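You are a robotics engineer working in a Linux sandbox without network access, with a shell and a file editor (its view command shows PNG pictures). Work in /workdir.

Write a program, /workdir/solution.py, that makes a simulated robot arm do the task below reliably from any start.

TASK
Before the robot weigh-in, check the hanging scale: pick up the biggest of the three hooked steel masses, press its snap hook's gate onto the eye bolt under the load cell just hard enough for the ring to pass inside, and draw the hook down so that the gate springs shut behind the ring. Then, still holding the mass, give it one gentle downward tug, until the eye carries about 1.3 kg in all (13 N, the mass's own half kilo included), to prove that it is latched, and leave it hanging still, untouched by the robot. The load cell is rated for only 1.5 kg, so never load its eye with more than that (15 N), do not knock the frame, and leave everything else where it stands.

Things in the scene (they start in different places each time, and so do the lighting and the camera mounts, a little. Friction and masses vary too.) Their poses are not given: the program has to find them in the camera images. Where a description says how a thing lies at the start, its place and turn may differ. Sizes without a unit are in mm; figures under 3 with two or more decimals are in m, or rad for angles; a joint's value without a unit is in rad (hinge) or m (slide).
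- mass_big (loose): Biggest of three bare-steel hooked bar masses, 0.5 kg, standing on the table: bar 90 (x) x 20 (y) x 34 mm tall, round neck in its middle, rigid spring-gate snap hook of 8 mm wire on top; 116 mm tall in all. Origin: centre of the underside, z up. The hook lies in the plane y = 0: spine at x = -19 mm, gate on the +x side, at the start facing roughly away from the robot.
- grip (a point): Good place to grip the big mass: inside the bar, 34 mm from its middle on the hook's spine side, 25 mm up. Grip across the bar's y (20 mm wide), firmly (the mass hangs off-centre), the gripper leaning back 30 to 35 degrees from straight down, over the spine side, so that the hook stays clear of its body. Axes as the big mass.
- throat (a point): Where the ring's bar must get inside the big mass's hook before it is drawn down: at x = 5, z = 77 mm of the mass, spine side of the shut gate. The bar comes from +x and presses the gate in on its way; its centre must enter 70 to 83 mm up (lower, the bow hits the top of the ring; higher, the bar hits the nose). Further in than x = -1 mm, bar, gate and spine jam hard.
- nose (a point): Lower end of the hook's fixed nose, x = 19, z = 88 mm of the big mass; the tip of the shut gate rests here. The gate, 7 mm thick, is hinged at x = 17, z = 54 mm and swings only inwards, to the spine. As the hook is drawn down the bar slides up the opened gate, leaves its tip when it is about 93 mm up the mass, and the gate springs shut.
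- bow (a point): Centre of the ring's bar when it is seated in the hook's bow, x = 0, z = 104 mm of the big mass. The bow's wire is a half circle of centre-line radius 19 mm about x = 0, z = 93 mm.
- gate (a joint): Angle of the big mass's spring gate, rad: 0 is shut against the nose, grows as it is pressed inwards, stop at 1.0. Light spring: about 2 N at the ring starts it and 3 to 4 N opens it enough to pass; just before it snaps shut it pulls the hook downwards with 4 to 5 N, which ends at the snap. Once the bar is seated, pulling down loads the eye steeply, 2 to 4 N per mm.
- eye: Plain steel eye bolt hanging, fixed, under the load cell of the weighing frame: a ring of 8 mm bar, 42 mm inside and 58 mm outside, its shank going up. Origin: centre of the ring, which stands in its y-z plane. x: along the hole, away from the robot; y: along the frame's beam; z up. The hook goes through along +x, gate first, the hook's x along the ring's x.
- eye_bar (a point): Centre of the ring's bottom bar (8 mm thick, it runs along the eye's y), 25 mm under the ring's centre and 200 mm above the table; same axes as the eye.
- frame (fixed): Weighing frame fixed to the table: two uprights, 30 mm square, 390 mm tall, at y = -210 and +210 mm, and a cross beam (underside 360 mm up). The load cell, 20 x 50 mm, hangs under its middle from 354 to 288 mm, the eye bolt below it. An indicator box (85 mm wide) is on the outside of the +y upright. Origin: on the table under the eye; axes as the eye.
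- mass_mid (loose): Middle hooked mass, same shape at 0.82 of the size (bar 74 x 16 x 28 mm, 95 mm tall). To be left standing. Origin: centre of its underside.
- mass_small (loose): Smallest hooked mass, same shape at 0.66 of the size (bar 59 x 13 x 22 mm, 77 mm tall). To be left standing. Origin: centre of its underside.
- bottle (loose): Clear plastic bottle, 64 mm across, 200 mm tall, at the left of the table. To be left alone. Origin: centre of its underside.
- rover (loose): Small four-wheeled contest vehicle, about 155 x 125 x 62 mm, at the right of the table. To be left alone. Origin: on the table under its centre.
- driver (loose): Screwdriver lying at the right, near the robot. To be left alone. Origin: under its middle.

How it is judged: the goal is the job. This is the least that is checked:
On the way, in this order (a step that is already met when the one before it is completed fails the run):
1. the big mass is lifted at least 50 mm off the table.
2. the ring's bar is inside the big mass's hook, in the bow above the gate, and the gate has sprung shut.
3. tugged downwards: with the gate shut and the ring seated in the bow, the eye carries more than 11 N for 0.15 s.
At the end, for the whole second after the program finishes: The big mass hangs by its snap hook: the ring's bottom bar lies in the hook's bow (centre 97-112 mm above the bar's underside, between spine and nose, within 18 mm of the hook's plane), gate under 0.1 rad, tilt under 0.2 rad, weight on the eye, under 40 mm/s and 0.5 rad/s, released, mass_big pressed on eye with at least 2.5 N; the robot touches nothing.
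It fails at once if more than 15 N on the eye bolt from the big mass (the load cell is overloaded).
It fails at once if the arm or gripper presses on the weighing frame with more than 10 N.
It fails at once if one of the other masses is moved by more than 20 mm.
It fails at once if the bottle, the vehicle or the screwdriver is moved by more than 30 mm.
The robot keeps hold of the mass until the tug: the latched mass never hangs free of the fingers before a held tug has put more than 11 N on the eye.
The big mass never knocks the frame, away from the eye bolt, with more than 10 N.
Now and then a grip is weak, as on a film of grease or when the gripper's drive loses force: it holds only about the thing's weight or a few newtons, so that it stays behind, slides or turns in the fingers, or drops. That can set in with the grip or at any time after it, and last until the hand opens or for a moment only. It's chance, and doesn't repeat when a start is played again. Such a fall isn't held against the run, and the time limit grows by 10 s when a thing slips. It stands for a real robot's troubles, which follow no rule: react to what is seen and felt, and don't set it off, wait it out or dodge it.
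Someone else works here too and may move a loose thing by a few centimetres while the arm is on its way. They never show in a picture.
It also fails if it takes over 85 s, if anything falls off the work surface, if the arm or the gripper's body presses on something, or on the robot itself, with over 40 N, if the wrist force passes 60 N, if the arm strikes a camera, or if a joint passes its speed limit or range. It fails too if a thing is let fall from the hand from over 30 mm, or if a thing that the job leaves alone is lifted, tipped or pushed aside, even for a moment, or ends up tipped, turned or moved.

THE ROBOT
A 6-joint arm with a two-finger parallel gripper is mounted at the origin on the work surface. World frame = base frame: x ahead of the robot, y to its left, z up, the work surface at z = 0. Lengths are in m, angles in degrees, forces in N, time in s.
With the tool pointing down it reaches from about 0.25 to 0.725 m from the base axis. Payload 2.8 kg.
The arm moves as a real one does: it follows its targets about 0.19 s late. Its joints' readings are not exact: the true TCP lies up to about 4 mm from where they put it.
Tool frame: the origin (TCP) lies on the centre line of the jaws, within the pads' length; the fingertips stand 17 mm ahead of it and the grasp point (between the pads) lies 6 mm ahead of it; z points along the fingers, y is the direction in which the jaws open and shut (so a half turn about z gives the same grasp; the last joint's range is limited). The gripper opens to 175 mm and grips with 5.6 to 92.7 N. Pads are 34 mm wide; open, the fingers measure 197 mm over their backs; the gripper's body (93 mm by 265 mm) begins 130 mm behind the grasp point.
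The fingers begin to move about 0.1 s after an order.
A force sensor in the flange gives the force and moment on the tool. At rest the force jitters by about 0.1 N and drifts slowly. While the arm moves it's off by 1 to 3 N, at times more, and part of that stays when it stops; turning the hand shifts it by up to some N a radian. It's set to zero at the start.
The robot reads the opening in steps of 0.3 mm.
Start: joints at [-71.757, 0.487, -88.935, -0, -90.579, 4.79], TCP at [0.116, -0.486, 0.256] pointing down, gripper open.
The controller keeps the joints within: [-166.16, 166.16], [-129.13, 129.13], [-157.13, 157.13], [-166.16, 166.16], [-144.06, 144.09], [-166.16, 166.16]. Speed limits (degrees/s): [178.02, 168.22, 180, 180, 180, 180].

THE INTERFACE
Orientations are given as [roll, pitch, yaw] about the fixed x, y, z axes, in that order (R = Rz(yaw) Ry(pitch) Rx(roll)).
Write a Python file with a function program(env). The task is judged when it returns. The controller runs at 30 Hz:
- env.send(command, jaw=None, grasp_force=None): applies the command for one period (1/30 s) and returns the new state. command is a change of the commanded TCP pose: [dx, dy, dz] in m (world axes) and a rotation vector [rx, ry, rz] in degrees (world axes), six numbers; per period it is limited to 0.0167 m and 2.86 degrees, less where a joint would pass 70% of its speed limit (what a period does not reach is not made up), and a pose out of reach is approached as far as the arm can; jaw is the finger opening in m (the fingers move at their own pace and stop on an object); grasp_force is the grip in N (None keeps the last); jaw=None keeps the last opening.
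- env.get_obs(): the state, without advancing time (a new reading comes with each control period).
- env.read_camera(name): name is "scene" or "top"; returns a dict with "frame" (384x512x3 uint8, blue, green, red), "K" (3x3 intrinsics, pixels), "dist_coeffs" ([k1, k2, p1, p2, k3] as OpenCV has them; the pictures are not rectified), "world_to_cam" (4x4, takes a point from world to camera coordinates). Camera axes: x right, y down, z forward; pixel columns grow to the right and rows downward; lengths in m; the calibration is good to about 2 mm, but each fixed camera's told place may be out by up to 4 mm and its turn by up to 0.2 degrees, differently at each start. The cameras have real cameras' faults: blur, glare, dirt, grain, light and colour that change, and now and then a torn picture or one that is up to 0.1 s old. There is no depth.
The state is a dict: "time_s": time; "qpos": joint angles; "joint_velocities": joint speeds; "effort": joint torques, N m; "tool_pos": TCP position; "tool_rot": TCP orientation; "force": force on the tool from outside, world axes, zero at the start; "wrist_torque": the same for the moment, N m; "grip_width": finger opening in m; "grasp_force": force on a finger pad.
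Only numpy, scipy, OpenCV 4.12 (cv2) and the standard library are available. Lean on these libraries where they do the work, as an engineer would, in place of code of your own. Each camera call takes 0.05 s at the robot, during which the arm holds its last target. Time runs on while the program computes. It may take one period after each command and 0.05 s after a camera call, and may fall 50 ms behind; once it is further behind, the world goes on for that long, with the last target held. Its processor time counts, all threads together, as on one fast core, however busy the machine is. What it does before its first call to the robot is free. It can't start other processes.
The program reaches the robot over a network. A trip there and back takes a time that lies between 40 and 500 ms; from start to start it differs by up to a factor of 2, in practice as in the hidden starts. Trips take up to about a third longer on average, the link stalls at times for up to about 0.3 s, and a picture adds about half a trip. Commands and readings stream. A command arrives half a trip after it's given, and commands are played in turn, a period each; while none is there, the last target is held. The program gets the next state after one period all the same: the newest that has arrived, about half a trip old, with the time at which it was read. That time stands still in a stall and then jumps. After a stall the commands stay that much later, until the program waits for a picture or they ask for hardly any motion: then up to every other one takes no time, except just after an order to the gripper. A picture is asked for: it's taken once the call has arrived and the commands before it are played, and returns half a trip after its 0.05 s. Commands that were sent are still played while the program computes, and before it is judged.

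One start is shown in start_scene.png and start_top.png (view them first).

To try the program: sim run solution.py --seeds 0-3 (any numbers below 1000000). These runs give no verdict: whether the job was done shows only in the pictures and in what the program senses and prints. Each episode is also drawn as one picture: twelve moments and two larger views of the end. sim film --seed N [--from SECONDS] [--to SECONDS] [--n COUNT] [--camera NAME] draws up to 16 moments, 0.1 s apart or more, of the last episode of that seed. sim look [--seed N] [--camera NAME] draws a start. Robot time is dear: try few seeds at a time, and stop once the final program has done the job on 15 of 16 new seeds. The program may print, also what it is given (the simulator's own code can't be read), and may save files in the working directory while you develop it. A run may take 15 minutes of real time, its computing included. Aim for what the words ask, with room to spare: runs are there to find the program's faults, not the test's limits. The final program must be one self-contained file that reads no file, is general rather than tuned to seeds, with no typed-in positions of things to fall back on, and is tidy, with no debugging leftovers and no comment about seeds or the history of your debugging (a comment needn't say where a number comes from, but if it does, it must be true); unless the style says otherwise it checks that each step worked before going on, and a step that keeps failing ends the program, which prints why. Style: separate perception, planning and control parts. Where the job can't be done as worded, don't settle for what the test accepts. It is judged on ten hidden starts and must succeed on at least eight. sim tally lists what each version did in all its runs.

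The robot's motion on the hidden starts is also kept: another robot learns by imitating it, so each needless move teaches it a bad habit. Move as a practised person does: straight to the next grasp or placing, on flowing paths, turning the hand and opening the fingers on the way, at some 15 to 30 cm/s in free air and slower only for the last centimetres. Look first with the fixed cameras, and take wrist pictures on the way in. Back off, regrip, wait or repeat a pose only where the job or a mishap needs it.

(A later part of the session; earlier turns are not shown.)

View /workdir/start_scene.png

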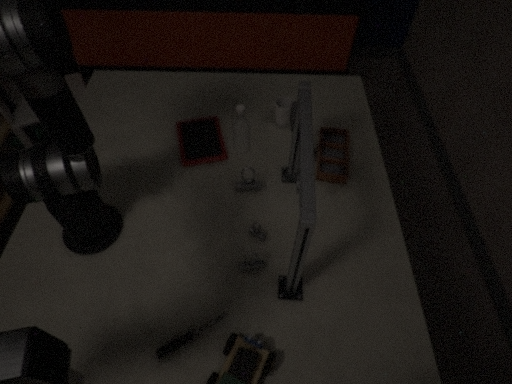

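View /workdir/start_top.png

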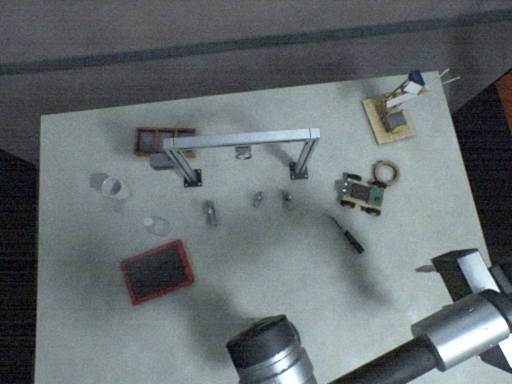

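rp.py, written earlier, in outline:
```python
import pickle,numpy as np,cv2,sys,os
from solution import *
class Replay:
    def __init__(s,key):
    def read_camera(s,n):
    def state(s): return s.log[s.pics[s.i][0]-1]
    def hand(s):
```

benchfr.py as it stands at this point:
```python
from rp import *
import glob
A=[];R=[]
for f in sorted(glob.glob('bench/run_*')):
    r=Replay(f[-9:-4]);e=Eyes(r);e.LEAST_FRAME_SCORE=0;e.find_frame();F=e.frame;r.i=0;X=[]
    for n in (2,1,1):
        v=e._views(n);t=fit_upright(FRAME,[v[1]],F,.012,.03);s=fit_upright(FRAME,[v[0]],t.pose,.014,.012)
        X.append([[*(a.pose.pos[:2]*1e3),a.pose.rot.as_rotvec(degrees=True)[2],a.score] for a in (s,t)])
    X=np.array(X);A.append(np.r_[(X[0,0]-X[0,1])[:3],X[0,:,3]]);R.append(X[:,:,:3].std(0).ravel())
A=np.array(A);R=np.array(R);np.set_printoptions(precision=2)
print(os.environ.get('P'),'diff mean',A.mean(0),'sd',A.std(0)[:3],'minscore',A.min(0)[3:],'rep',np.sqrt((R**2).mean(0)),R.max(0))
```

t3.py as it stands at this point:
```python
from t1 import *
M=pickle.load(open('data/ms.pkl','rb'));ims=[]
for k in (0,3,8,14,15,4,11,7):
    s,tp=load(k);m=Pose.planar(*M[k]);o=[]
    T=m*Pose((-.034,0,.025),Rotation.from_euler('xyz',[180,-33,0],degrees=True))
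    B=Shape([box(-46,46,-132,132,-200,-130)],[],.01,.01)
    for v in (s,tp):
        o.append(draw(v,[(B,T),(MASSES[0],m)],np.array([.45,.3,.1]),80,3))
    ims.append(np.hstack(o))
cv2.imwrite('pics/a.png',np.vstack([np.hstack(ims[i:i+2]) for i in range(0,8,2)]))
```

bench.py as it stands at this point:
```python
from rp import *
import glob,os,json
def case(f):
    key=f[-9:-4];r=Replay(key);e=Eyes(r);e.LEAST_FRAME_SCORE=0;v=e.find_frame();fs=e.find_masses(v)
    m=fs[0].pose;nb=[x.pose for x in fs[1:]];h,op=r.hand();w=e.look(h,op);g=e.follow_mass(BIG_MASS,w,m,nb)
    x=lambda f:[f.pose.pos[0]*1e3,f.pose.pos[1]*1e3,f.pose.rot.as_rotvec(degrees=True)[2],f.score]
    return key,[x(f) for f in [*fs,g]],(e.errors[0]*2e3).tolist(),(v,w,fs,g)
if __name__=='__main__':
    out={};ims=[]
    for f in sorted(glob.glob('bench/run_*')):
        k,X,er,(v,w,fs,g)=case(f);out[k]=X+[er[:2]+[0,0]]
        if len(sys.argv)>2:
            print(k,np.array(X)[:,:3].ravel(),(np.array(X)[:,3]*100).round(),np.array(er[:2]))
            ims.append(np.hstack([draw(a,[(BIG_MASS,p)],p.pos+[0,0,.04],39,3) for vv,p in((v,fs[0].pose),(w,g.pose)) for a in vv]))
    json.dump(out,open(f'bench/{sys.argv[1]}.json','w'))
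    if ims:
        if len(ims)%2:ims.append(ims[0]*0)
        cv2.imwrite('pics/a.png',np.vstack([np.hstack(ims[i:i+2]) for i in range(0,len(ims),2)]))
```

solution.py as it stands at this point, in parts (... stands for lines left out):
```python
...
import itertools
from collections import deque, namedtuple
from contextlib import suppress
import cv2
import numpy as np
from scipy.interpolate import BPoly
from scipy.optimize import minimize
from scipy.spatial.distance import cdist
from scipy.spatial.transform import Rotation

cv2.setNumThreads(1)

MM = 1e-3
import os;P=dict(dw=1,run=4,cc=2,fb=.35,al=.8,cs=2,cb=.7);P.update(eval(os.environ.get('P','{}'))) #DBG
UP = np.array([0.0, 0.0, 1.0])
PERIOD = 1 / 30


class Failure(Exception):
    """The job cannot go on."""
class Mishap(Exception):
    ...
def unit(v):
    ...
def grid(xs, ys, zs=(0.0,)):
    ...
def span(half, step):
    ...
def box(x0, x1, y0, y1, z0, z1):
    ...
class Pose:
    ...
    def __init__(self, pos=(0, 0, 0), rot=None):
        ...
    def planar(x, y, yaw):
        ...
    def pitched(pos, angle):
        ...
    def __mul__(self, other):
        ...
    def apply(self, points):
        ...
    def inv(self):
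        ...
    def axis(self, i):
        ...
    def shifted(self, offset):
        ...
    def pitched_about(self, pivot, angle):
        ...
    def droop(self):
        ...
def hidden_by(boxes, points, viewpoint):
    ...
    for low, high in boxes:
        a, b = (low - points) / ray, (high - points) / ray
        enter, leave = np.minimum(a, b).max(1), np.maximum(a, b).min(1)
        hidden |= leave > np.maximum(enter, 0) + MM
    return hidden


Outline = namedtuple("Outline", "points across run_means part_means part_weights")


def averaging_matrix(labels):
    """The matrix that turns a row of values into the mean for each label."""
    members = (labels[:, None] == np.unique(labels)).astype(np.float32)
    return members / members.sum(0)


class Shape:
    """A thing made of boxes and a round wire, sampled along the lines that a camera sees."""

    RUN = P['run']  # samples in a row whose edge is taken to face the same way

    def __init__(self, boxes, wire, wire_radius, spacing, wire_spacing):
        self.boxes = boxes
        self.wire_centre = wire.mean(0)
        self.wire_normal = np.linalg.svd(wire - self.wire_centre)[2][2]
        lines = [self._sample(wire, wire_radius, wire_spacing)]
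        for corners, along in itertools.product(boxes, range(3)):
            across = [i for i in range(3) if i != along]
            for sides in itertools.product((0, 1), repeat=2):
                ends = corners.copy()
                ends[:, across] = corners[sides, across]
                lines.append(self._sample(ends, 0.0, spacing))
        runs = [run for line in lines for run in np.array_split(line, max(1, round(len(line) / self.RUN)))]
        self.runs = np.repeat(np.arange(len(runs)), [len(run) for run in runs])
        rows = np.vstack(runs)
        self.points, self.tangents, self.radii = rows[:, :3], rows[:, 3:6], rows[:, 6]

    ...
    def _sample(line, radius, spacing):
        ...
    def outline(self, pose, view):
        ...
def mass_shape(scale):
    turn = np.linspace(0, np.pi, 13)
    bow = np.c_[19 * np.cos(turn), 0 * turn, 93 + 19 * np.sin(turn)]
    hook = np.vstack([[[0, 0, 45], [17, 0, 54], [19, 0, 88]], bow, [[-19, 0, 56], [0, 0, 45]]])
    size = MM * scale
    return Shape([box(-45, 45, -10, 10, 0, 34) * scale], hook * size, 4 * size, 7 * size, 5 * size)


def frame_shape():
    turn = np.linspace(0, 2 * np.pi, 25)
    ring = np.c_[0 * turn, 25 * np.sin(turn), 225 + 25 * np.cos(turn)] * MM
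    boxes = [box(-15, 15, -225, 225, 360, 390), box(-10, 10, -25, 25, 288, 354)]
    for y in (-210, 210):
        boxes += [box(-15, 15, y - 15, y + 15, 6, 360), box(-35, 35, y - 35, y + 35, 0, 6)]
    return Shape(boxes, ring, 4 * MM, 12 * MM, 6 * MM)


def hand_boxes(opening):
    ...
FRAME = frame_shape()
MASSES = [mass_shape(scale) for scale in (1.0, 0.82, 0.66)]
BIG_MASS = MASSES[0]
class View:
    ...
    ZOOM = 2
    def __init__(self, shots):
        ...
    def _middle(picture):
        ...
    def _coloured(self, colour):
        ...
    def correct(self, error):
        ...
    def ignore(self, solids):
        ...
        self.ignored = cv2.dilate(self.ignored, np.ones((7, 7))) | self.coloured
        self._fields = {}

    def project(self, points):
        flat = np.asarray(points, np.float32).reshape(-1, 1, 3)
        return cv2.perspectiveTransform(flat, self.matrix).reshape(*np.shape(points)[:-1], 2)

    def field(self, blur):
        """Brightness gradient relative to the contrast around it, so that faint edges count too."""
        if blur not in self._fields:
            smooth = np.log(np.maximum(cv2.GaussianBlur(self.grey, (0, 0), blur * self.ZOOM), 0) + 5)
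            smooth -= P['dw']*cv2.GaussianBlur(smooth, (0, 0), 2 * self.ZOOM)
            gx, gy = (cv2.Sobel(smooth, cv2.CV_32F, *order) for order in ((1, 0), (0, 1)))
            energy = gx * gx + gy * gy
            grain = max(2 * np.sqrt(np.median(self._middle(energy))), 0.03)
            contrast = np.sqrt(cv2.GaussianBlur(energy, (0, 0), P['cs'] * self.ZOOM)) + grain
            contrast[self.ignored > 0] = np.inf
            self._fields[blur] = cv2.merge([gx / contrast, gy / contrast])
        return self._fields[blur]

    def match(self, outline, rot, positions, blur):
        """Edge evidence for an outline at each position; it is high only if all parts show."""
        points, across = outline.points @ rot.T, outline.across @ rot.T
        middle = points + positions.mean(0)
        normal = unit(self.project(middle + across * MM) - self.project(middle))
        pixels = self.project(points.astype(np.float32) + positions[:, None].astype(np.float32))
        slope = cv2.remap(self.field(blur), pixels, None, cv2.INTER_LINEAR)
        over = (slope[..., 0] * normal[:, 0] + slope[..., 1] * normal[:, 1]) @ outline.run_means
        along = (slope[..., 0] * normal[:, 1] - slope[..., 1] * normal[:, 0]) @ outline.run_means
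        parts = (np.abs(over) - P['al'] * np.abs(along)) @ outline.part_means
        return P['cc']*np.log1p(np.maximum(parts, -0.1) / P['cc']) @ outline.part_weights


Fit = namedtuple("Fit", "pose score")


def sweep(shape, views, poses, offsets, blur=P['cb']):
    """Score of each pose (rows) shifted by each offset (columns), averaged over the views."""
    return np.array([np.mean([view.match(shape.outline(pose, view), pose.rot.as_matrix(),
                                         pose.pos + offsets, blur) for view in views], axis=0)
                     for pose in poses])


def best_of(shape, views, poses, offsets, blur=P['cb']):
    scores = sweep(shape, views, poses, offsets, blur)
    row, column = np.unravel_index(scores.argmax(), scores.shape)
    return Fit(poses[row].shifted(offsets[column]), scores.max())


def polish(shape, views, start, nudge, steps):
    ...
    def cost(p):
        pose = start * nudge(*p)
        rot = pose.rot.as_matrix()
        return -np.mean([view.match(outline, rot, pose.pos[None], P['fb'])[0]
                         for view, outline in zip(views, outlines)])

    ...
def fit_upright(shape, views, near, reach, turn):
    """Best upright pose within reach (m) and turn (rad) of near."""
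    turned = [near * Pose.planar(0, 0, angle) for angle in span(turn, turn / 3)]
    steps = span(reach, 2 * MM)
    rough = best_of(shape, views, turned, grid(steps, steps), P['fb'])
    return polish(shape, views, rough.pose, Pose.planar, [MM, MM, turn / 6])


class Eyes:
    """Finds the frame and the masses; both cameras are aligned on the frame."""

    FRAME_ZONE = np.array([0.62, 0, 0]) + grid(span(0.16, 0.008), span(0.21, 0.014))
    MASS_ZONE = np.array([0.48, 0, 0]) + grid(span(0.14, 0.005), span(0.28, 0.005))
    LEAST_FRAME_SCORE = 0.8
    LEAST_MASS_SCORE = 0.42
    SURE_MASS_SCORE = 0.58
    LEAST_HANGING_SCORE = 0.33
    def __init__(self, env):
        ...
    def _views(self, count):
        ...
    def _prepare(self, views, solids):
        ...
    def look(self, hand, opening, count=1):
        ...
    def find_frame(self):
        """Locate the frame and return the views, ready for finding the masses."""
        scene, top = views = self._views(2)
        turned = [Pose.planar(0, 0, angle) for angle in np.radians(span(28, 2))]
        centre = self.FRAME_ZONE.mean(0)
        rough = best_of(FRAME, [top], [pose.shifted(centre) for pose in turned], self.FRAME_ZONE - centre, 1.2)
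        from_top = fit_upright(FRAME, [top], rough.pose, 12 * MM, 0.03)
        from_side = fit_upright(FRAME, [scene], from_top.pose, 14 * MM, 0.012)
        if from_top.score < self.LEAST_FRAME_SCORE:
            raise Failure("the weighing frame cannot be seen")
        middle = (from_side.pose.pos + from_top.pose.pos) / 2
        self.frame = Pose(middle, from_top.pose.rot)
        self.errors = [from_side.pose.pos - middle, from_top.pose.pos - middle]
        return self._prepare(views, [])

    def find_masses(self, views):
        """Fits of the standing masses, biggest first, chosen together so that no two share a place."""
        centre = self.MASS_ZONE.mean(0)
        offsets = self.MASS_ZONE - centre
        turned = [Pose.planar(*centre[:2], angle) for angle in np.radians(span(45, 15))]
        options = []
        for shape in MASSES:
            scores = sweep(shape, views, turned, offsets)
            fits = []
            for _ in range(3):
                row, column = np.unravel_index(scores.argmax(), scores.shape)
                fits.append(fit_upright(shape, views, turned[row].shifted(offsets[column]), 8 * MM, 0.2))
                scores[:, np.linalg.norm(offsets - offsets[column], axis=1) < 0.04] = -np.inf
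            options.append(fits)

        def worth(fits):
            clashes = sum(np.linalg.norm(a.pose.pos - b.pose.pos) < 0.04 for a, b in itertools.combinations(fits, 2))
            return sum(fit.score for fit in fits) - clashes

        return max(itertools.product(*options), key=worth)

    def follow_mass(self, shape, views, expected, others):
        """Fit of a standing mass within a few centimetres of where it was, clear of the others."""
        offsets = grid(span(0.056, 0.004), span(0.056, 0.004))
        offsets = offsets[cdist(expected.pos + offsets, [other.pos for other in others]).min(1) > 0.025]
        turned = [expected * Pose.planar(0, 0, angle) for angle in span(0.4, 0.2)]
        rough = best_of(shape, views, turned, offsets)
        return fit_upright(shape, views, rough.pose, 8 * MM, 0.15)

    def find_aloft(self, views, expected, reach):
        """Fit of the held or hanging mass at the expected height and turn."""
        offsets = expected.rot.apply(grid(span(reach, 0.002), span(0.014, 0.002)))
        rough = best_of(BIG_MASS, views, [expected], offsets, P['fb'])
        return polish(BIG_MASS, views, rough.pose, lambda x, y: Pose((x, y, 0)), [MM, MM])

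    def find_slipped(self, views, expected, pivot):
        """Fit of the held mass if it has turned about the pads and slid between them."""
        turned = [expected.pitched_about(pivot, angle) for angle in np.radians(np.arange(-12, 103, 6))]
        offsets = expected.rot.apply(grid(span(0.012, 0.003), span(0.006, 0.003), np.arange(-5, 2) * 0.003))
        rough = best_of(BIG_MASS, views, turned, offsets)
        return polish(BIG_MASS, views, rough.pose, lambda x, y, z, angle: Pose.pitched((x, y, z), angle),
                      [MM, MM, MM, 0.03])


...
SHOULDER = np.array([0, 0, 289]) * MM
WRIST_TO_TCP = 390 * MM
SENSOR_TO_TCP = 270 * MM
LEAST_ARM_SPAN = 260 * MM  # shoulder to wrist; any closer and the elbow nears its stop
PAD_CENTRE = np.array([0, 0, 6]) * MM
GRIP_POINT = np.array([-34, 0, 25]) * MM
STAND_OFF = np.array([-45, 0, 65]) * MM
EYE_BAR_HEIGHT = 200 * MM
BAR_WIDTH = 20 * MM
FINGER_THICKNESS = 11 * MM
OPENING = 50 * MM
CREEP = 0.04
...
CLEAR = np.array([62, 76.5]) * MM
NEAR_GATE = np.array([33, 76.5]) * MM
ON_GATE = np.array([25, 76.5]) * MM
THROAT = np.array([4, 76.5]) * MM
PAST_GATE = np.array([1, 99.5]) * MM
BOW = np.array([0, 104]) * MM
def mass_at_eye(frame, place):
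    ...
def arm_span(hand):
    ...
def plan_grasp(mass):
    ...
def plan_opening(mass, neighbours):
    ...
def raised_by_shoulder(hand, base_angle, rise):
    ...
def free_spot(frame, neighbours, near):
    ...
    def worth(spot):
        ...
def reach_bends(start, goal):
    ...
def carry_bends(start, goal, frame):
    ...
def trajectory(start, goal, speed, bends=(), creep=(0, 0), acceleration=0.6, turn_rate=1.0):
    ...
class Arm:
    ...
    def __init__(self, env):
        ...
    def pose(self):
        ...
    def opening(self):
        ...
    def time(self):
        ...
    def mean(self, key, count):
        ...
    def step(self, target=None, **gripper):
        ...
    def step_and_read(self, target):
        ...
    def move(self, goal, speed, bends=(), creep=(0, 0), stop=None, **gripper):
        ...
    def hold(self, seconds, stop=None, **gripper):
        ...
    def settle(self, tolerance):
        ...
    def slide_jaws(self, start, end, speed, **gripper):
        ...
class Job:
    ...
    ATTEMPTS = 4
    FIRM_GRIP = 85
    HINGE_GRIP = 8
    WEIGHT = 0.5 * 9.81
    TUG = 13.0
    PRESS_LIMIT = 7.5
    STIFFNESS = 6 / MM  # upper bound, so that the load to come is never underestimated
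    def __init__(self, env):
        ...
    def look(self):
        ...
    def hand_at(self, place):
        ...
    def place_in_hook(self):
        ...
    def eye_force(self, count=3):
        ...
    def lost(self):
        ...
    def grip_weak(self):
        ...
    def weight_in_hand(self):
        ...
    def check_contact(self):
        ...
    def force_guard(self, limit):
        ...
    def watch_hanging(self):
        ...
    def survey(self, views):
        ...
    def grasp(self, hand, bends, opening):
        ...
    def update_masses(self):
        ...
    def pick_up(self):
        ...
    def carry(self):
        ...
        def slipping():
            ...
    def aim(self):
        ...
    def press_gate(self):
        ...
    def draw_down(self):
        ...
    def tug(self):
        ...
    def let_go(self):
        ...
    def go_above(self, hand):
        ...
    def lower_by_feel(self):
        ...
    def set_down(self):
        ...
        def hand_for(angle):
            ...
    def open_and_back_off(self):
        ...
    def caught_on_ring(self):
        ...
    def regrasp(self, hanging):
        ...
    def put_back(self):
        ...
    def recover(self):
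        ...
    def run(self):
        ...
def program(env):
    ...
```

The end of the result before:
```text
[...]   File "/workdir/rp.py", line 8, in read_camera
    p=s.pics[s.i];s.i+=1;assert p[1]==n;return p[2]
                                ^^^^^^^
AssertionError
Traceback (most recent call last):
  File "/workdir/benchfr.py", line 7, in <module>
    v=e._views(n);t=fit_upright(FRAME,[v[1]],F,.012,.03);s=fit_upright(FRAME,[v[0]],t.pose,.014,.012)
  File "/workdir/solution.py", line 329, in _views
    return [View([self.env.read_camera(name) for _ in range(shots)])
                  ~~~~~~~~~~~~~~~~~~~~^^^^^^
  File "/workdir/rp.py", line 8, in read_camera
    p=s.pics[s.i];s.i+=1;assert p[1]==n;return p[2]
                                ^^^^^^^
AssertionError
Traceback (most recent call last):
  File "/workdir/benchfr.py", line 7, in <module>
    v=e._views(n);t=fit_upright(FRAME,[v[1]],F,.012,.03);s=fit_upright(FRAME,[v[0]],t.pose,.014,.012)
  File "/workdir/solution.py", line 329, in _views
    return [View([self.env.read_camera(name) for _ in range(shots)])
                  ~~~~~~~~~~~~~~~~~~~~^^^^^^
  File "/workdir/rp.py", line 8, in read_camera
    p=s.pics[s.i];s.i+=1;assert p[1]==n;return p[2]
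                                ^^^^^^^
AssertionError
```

```bash
cd /workdir; python3 - <<'E'
s=open('benchfr.py').read()
s=s.replace("for n in (2,1,1):","for i in sorted({p[0] for p in r.pics})[:3]:").replace("v=e._views(n);","v=[View([p[2] for p in r.pics if p[:2]==(i,n)][:3]) for n in ('scene','top')];")
s+="print(A[:,1].round(0))\n"
open('benchfr.py','w').write(s)
E
export OMP_NUM_THREADS=1 OPENBLAS_NUM_THREADS=1
for p in "{}" "dict(dw=0)" "dict(fb=.7)" "dict(dw=0,fb=.6,run=1)"; do P=$p python3 benchfr.py & done; wait
cat > x.py <<'E'
from rp import *
o=[]
for k in('66614','50423'):
    r=Replay(k);e=Eyes(r);e.LEAST_FRAME_SCORE=0;v=e.find_frame();o.append(draw(v[0],[(FRAME,e.frame)],e.frame.pos+[0,0,.2],230,2))
cv2.imwrite('pics/a.png',np.hstack(o))
E
python3 x.py
```

View /workdir/pics/a.png

```text
{} diff mean [-0.14  0.02 -0.01  0.48  0.64] sd [3.61 3.3  0.23] minscore [0.31 0.57] rep [0.23 0.33 0.08 0.2  0.09 0.08] [0.62 0.57 0.21 0.51 0.21 0.23]
[ 5.  4. -5. -2. -2. -4.  5.  3.  5. -1. -3. -1.  0. -6.  3.  1. -3. -0. -1.  3.]
dict(dw=0) diff mean [-0.31 -0.22  0.06  0.59  0.69] sd [3.4  3.35 0.2 ] minscore [0.44 0.62] rep [0.35 0.36 0.06 0.09 0.09 0.03] [1.41 0.95 0.18 0.16 0.21 0.08]
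[ 5.  4. -5. -2. -1. -4.  4.  3.  5. -1. -3. -2.  0. -7.  2. -0. -3. -0. -2.  3.]
dict(fb=.7) diff mean [-0.35  0.   -0.03  0.55  0.66] sd [3.45 3.25 0.24] minscore [0.42 0.6 ] rep [0.26 0.32 0.05 0.2  0.1  0.06] [1.05 0.72 0.16 0.66 0.23 0.18]
[ 5.  4. -5. -2. -2. -4.  5.  3.  5. -0. -2. -1.  1. -6.  2. -0. -3.  0. -1.  3.]
dict(dw=0,fb=.6,run=1) diff mean [-0.3  -0.25  0.04  0.62  0.66] sd [3.43 3.27 0.22] minscore [0.5 0.6] rep [0.28 0.3  0.05 0.07 0.09 0.04] [1.07 0.9  0.14 0.14 0.16 0.09]
[ 4.  4. -5. -2. -1. -5.  4.  3.  5. -1. -3. -1.  2. -7.  3. -1. -3. -0. -2.  2.]
```

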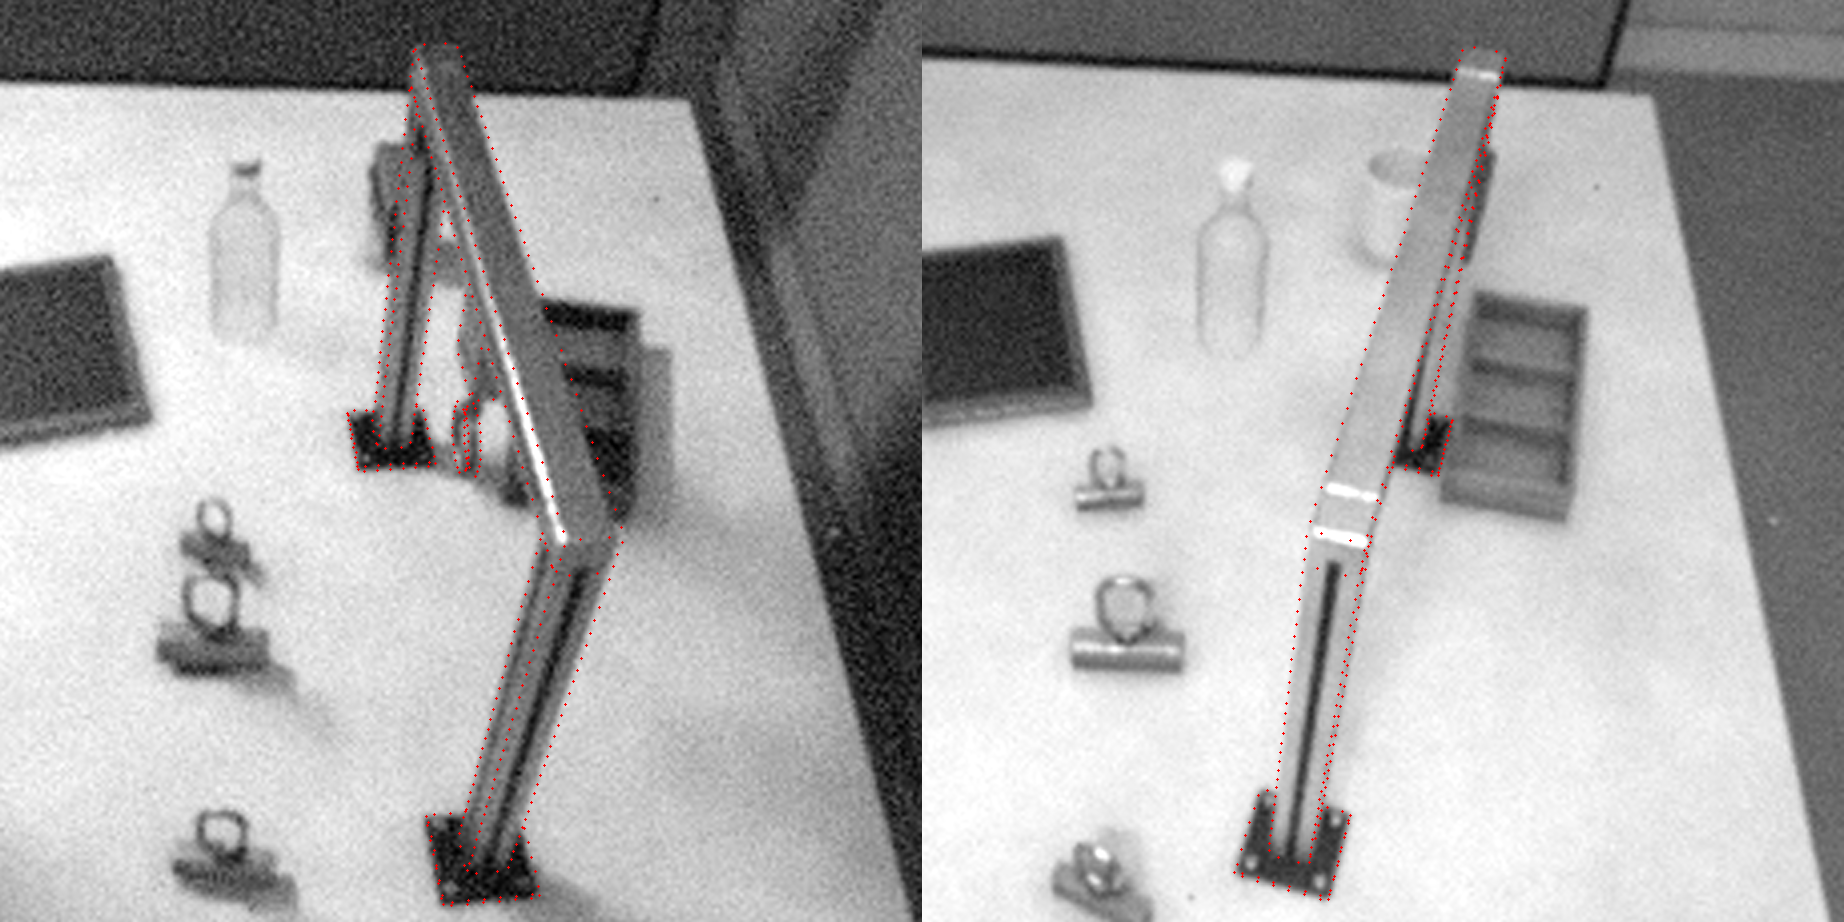

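```bash
cd /workdir; python3 - <<'E'
s=open('solution.py').read()
def rep(a,b,n=1):
    global s
    assert s.count(a)==n,(a,s.count(a))
    s=s.replace(a,b)
def between(a,b,new):
    global s
    i=s.index(a);j=s.index(b,i) if b else len(s);s=s[:i]+new+s[j:]
between("import os;P=","UP = ","")
rep("P['run']","4");rep("P['cs']","2");rep("P['al']","0.8");rep("P['cc']*np.log1p(np.maximum(parts, -0.1) / P['cc'])","2 * np.log1p(np.maximum(parts, -0.1) / 2)")
rep('''Outline = namedtuple(''','''# The range of detail that a search uses, as blurs in pixels; what is softer than cutoff is dropped.
Band = namedtuple("Band", "blur cutoff")
Outline = namedtuple(''')
rep("spacing, wire_spacing):\n        self.boxes = boxes\n","spacing, wire_spacing, coarse, fine):\n        self.boxes, self.coarse, self.fine = boxes, coarse, fine\n")
rep("7 * size, 5 * size)","7 * size, 5 * size,\n                 Band(0.7, 2), Band(0.35, 2))")
rep("12 * MM, 6 * MM)","12 * MM, 6 * MM, Band(1.2, None), Band(0.6, None))")
rep("def field(self, blur)","def field(self, band)");rep("if blur not in","if band not in");rep("_fields[blur]","_fields[band]",2)
rep("(0, 0), blur * self.ZOOM","(0, 0), band.blur * self.ZOOM")
rep("            smooth -= P['dw']*cv2.GaussianBlur(smooth, (0, 0), 2 * self.ZOOM)\n","            if band.cutoff:\n                smooth -= cv2.GaussianBlur(smooth, (0, 0), band.cutoff * self.ZOOM)\n")
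rep("positions, blur):","positions, band):");rep("self.field(blur)","self.field(band)")
rep("offsets, blur=P['cb']):","offsets, band):",2);rep("offsets, blur)","offsets, band)",2)
rep("pose.pos[None], P['fb'])","pose.pos[None], shape.fine)");rep("grid(steps, steps), P['fb'])","grid(steps, steps), shape.fine)");rep("offsets, P['fb'])","offsets, BIG_MASS.fine)")
rep("self.FRAME_ZONE - centre, 1.2)","self.FRAME_ZONE - centre,\n                        FRAME.coarse)")
rep("sweep(shape, views, turned, offsets)","sweep(shape, views, turned, offsets, shape.coarse)")
rep("best_of(shape, views, turned, offsets)","best_of(shape, views, turned, offsets, shape.coarse)")
rep("best_of(BIG_MASS, views, turned, offsets)","best_of(BIG_MASS, views, turned, offsets, BIG_MASS.coarse)")
rep("LEAST_FRAME_SCORE = 0.8","LEAST_FRAME_SCORE = 0.42")
rep("        return max(itertools.product(*options), key=worth)","        self.dbg=(options,worth) #DBG\n        return max(itertools.product(*options), key=worth)")
open('solution.py','w').write(s)
E
cat > benchall.py <<'E'
from rp import *
import glob,time,multiprocessing as mp
def go(f):
    k=f[-9:-4];r=Replay(k);e=Eyes(r);v=e.find_frame();fs=e.find_masses(v);op,w=e.dbg
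    alt=max([w(c) for c in itertools.product(*op) if np.linalg.norm(c[0].pose.pos-fs[0].pose.pos)>.03])
    idx=sorted({p[0] for p in r.pics})
    def look(i):
        t=r.log[i-1];h=Pose(t['tool_pos'],Rotation.from_euler('xyz',t['tool_rot'],degrees=True))
        return h,e._prepare([View([p[2] for p in r.pics if p[:2]==(i,n)][:c]) for n,c in (('scene',2),('top',1))],[(hand_boxes(t['grip_width']),h)])
    H=mass_at_eye(e.frame,BOW);s=f"{k} err {e.errors[0][:2]*2e3} big {fs[0].score:.2f} idmargin {w(fs)-alt:.2f} nohang {e.find_aloft(look(idx[1])[1],H,.008).score:.2f}"
    held=[i for i in idx[1:] if abs(r.log[i-1]['grip_width']-.02)<.002]
    if held:
        h,vv=look(held[0]);ex=Pose(h.apply(PAD_CENTRE),e.frame.rot)*Pose(-GRIP_POINT)
        a=e.find_aloft(vv,ex,.03);b=e.find_slipped(vv,ex,GRIP_POINT)
        s+=f" aim {(ex.inv()*a.pose).pos[:2]*1e3} {a.score:.2f} slip {np.degrees(b.pose.droop):.1f} +{b.score-a.score:.2f}"
        h,vv=look(idx[-1]);c=e.find_aloft(vv,H,.008);s+=f" hang {(H.inv()*c.pose).pos[:2]*1e3} {c.score:.2f} absent {e.find_masses(vv)[0].score:.2f} {e.follow_mass(BIG_MASS,vv,fs[0].pose,[x.pose for x in fs[1:]]).score:.2f}"
    return s
for s in mp.Pool(4).map(go,sorted(glob.glob('bench/run_*'))):print(s)
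E
export OMP_NUM_THREADS=1 OPENBLAS_NUM_THREADS=1; python3 bench.py a 1 & python3 benchall.py > o.txt; wait; cat o.txt
```

```text
06590 [ 444.4  128.    12.6  484.3 -148.6  -10.1  444.9  -32.8   31.7  444.5  127.4   15.1] [53. 52. 45. 49.] [2.9 4.6]
08758 [ 475.7  140.3   -7.6  480.3 -101.9   23.7  517.9   43.6    8.7  476.5  142.    -4.7] [61. 41. 60. 38.] [1.5 3.6]
17828 [ 489.7   20.   -17.2  439.2 -124.9   22.   528.7  135.7   -3.9  489.9   20.7  -18. ] [43. 41. 47. 43.] [ 1.3 -4.7]
20345 [481.  -87.2   2.5 526.1  -8.4   9.  496.  122.  -32.8 510.4 -72.    1.6] [43. 39. 55. 39.] [ 4.1 -1.8]
20859 [ 474.1 -186.8  -13.7  432.9  -20.8  -11.3  519.9  147.9    4.2  474.5 -188.   -17.2] [48. 47. 56. 35.] [-0.2 -1.3]
24573 [ 515.4 -119.5    4.5  494.4  -40.8   -5.1  449.8  111.4  -44.7  515.2 -119.5    4.9] [56. 69. 60. 51.] [ 5.7 -4.4]
34261 [ 493.    48.1  -12.8  502.5 -134.8   11.   468.   142.   -12.3  493.    48.5  -13.2] [55. 57. 58. 45.] [0.6 4.3]
37923 [ 490.7  199.7  -19.2  483.5 -115.2  -16.3  488.7  -20.6  -10.7  507.1  190.6  -17.7] [53. 52. 52. 49.] [-6.3  3.3]
42001 [ 508.    -0.1   13.5  493.4 -136.6   -2.4  446.4  125.2   31.5  527.4   -4.2   14.5] [48. 38. 48. 45.] [2.6 5. ]
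46082 [ 504.6  172.2    8.4  465.9   49.2  -39.1  475.  -193.6  -24.2  504.1  171.5    8.6] [54. 43. 47. 47.] [-4.3 -0.7]
50423 [ 470.    32.4    3.2  471.7 -174.4  -22.7  436.3  193.9    5.8  470.1   32.4    3.4] [52. 50. 46. 50.] [-4.7 -3.2]
51021 [ 466.    45.4  -20.1  496.1  134.3   20.7  446.5 -185.3    6.4  448.1   18.7  -20.3] [53. 56. 43. 52.] [-4.6 -1.5]
59705 [ 485.4 -189.9   10.5  494.7  162.8  -17.9  492.3   24.5   11.6  486.8 -189.8   10.4] [39. 36. 56. 37.] [1.  0.6]
66614 [ 480.1   51.    -3.3  498.2 -137.    -7.6  476.8  154.1  -11.1  480.1   50.9   -3. ] [58. 52. 60. 59.] [ 1.2 -7. ]
68717 [ 438.  -131.9  -15.   510.1  128.     7.4  489.7  -35.4   37.4  425.7 -110.4  -15.2] [50. 53. 49. 43.] [-2.5  2.6]
72728 [ 522.2  187.6    6.8  473.6 -174.4  -38.5  451.8   33.4    7.9  522.   187.6    6.6] [56. 47. 49. 53.] [0.4 0.4]
86025 [ 500.7  200.9   -5.1  479.8  -33.   -24.9  463.7 -111.7   19.2  500.6  201.    -4.5] [47. 41. 35. 46.] [-0.  -3.2]
88998 [ 420.1  148.8  -18.6  441.    18.9  -12.   505.5 -166.    33.8  420.3  148.7  -17.7] [58. 61. 47. 56.] [ 0.1 -0.4]
99255 [ 488.8  190.5   -8.3  430.9 -175.5  -16.8  492.1  -40.8   -0.3  497.8  203.9   -6.5] [49. 42. 51. 55.] [ 1.9 -1.5]
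99278 [ 470.1   32.    15.3  458.4  149.1  -14.9  443.7 -143.    12.9  450.1   21.4   17.3] [58. 55. 48. 54.] [-7.5  2.6]
06590 err [2.9 4.6] big 0.53 idmargin 0.36 nohang 0.08 aim [-0.6 -2.5] 0.45 slip 0.8 +0.01 hang [0.5 0.7] 0.40 absent 0.28 0.28
08758 err [1.5 3.6] big 0.61 idmargin 0.30 nohang 0.04 aim [ 6.4 -2. ] 0.46 slip -0.1 +0.02 hang [ 1.3 -1.8] 0.47 absent 0.30 0.14
17828 err [ 1.3 -4.7] big 0.43 idmargin 0.17 nohang 0.05 aim [ 0.6 -2.4] 0.21 slip -1.0 +0.01 hang [ 1.  -0.6] 0.26 absent 0.24 0.18
20345 err [ 4.1 -1.8] big 0.43 idmargin 0.16 nohang 0.06
20859 err [-0.2 -1.3] big 0.48 idmargin 0.20 nohang 0.09 aim [ 2.3 -6.3] 0.31 slip 0.7 +0.00 hang [0.7 1.7] 0.38 absent 0.26 0.15
24573 err [ 5.7 -4.4] big 0.56 idmargin 0.47 nohang 0.07 aim [ 0.  -0.3] 0.47 slip 0.9 +0.00 hang [0.7 0.2] 0.44 absent 0.32 0.16
34261 err [0.6 4.3] big 0.55 idmargin 0.23 nohang 0.07 aim [-0.6 -1.8] 0.35 slip 1.0 +0.02 hang [ 2.6 -1.5] 0.29 absent 0.26 0.23
37923 err [-6.3  3.3] big 0.53 idmargin 0.33 nohang 0.07 aim [-0.9 -0.3] 0.31 slip -0.7 +0.07 hang [1.1 5.3] 0.34 absent 0.27 0.16
42001 err [2.6 5. ] big 0.48 idmargin 0.20 nohang 0.10 aim [ 1.9 -1.6] 0.26 slip -0.4 +0.01 hang [ 0.3 -4.9] 0.39 absent 0.25 0.15
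46082 err [-4.3 -0.7] big 0.54 idmargin 0.27 nohang 0.10 aim [-0.9 -1.3] 0.43 slip -0.3 +0.00 hang [-0.  -2.3] 0.44 absent 0.36 0.17
50423 err [-4.7 -3.2] big 0.52 idmargin 0.27 nohang 0.06 aim [ 0.2 -0.6] 0.25 slip 0.6 +0.00 hang [ 2.  -0.9] 0.28 absent 0.27 0.12
51021 err [-4.6 -1.5] big 0.53 idmargin 0.16 nohang 0.09 aim [-1.3 -2.6] 0.40 slip 0.4 +0.01 hang [0.6 0.5] 0.30 absent 0.31 0.19
59705 err [1.  0.6] big 0.39 idmargin 0.13 nohang 0.06 aim [ 4.8 -2.5] 0.25 slip -2.2 +0.04 hang [1.3 1.2] 0.30 absent 0.19 0.15
66614 err [ 1.2 -7. ] big 0.58 idmargin 0.28 nohang 0.10 aim [-1.2  0.1] 0.36 slip 1.8 +0.02 hang [2.4 1. ] 0.45 absent 0.29 0.31
68717 err [-2.5  2.6] big 0.50 idmargin 0.12 nohang 0.11 aim [-1.7 -3.5] 0.34 slip 0.8 +0.02 hang [0.4 0.8] 0.32 absent 0.25 0.23
72728 err [0.4 0.4] big 0.56 idmargin 0.21 nohang 0.15 aim [-0.9  0.6] 0.40 slip 0.6 +0.00 hang [-0.8  1. ] 0.41 absent 0.32 0.25
86025 err [-0.  -3.2] big 0.47 idmargin 0.18 nohang 0.07 aim [-1.6 -1.8] 0.28 slip -0.5 +0.01 hang [ 1.7 -0.6] 0.30 absent 0.31 0.11
88998 err [ 0.1 -0.4] big 0.58 idmargin 0.24 nohang 0.07 aim [-1.6 -3. ] 0.38 slip 0.5 +0.02 hang [0. 0.] 0.40 absent 0.33 0.23
99255 err [ 1.9 -1.5] big 0.49 idmargin 0.19 nohang 0.11 aim [-2.8 -8.1] 0.35 slip 1.4 +0.01 hang [3.  1.7] 0.47 absent 0.26 0.32
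99278 err [-7.5  2.6] big 0.58 idmargin 0.34 nohang 0.11 aim [ 0. -1.] 0.41 slip 0.3 +0.00 hang [-0.2  0.7] 0.36 absent 0.21 0.25
```

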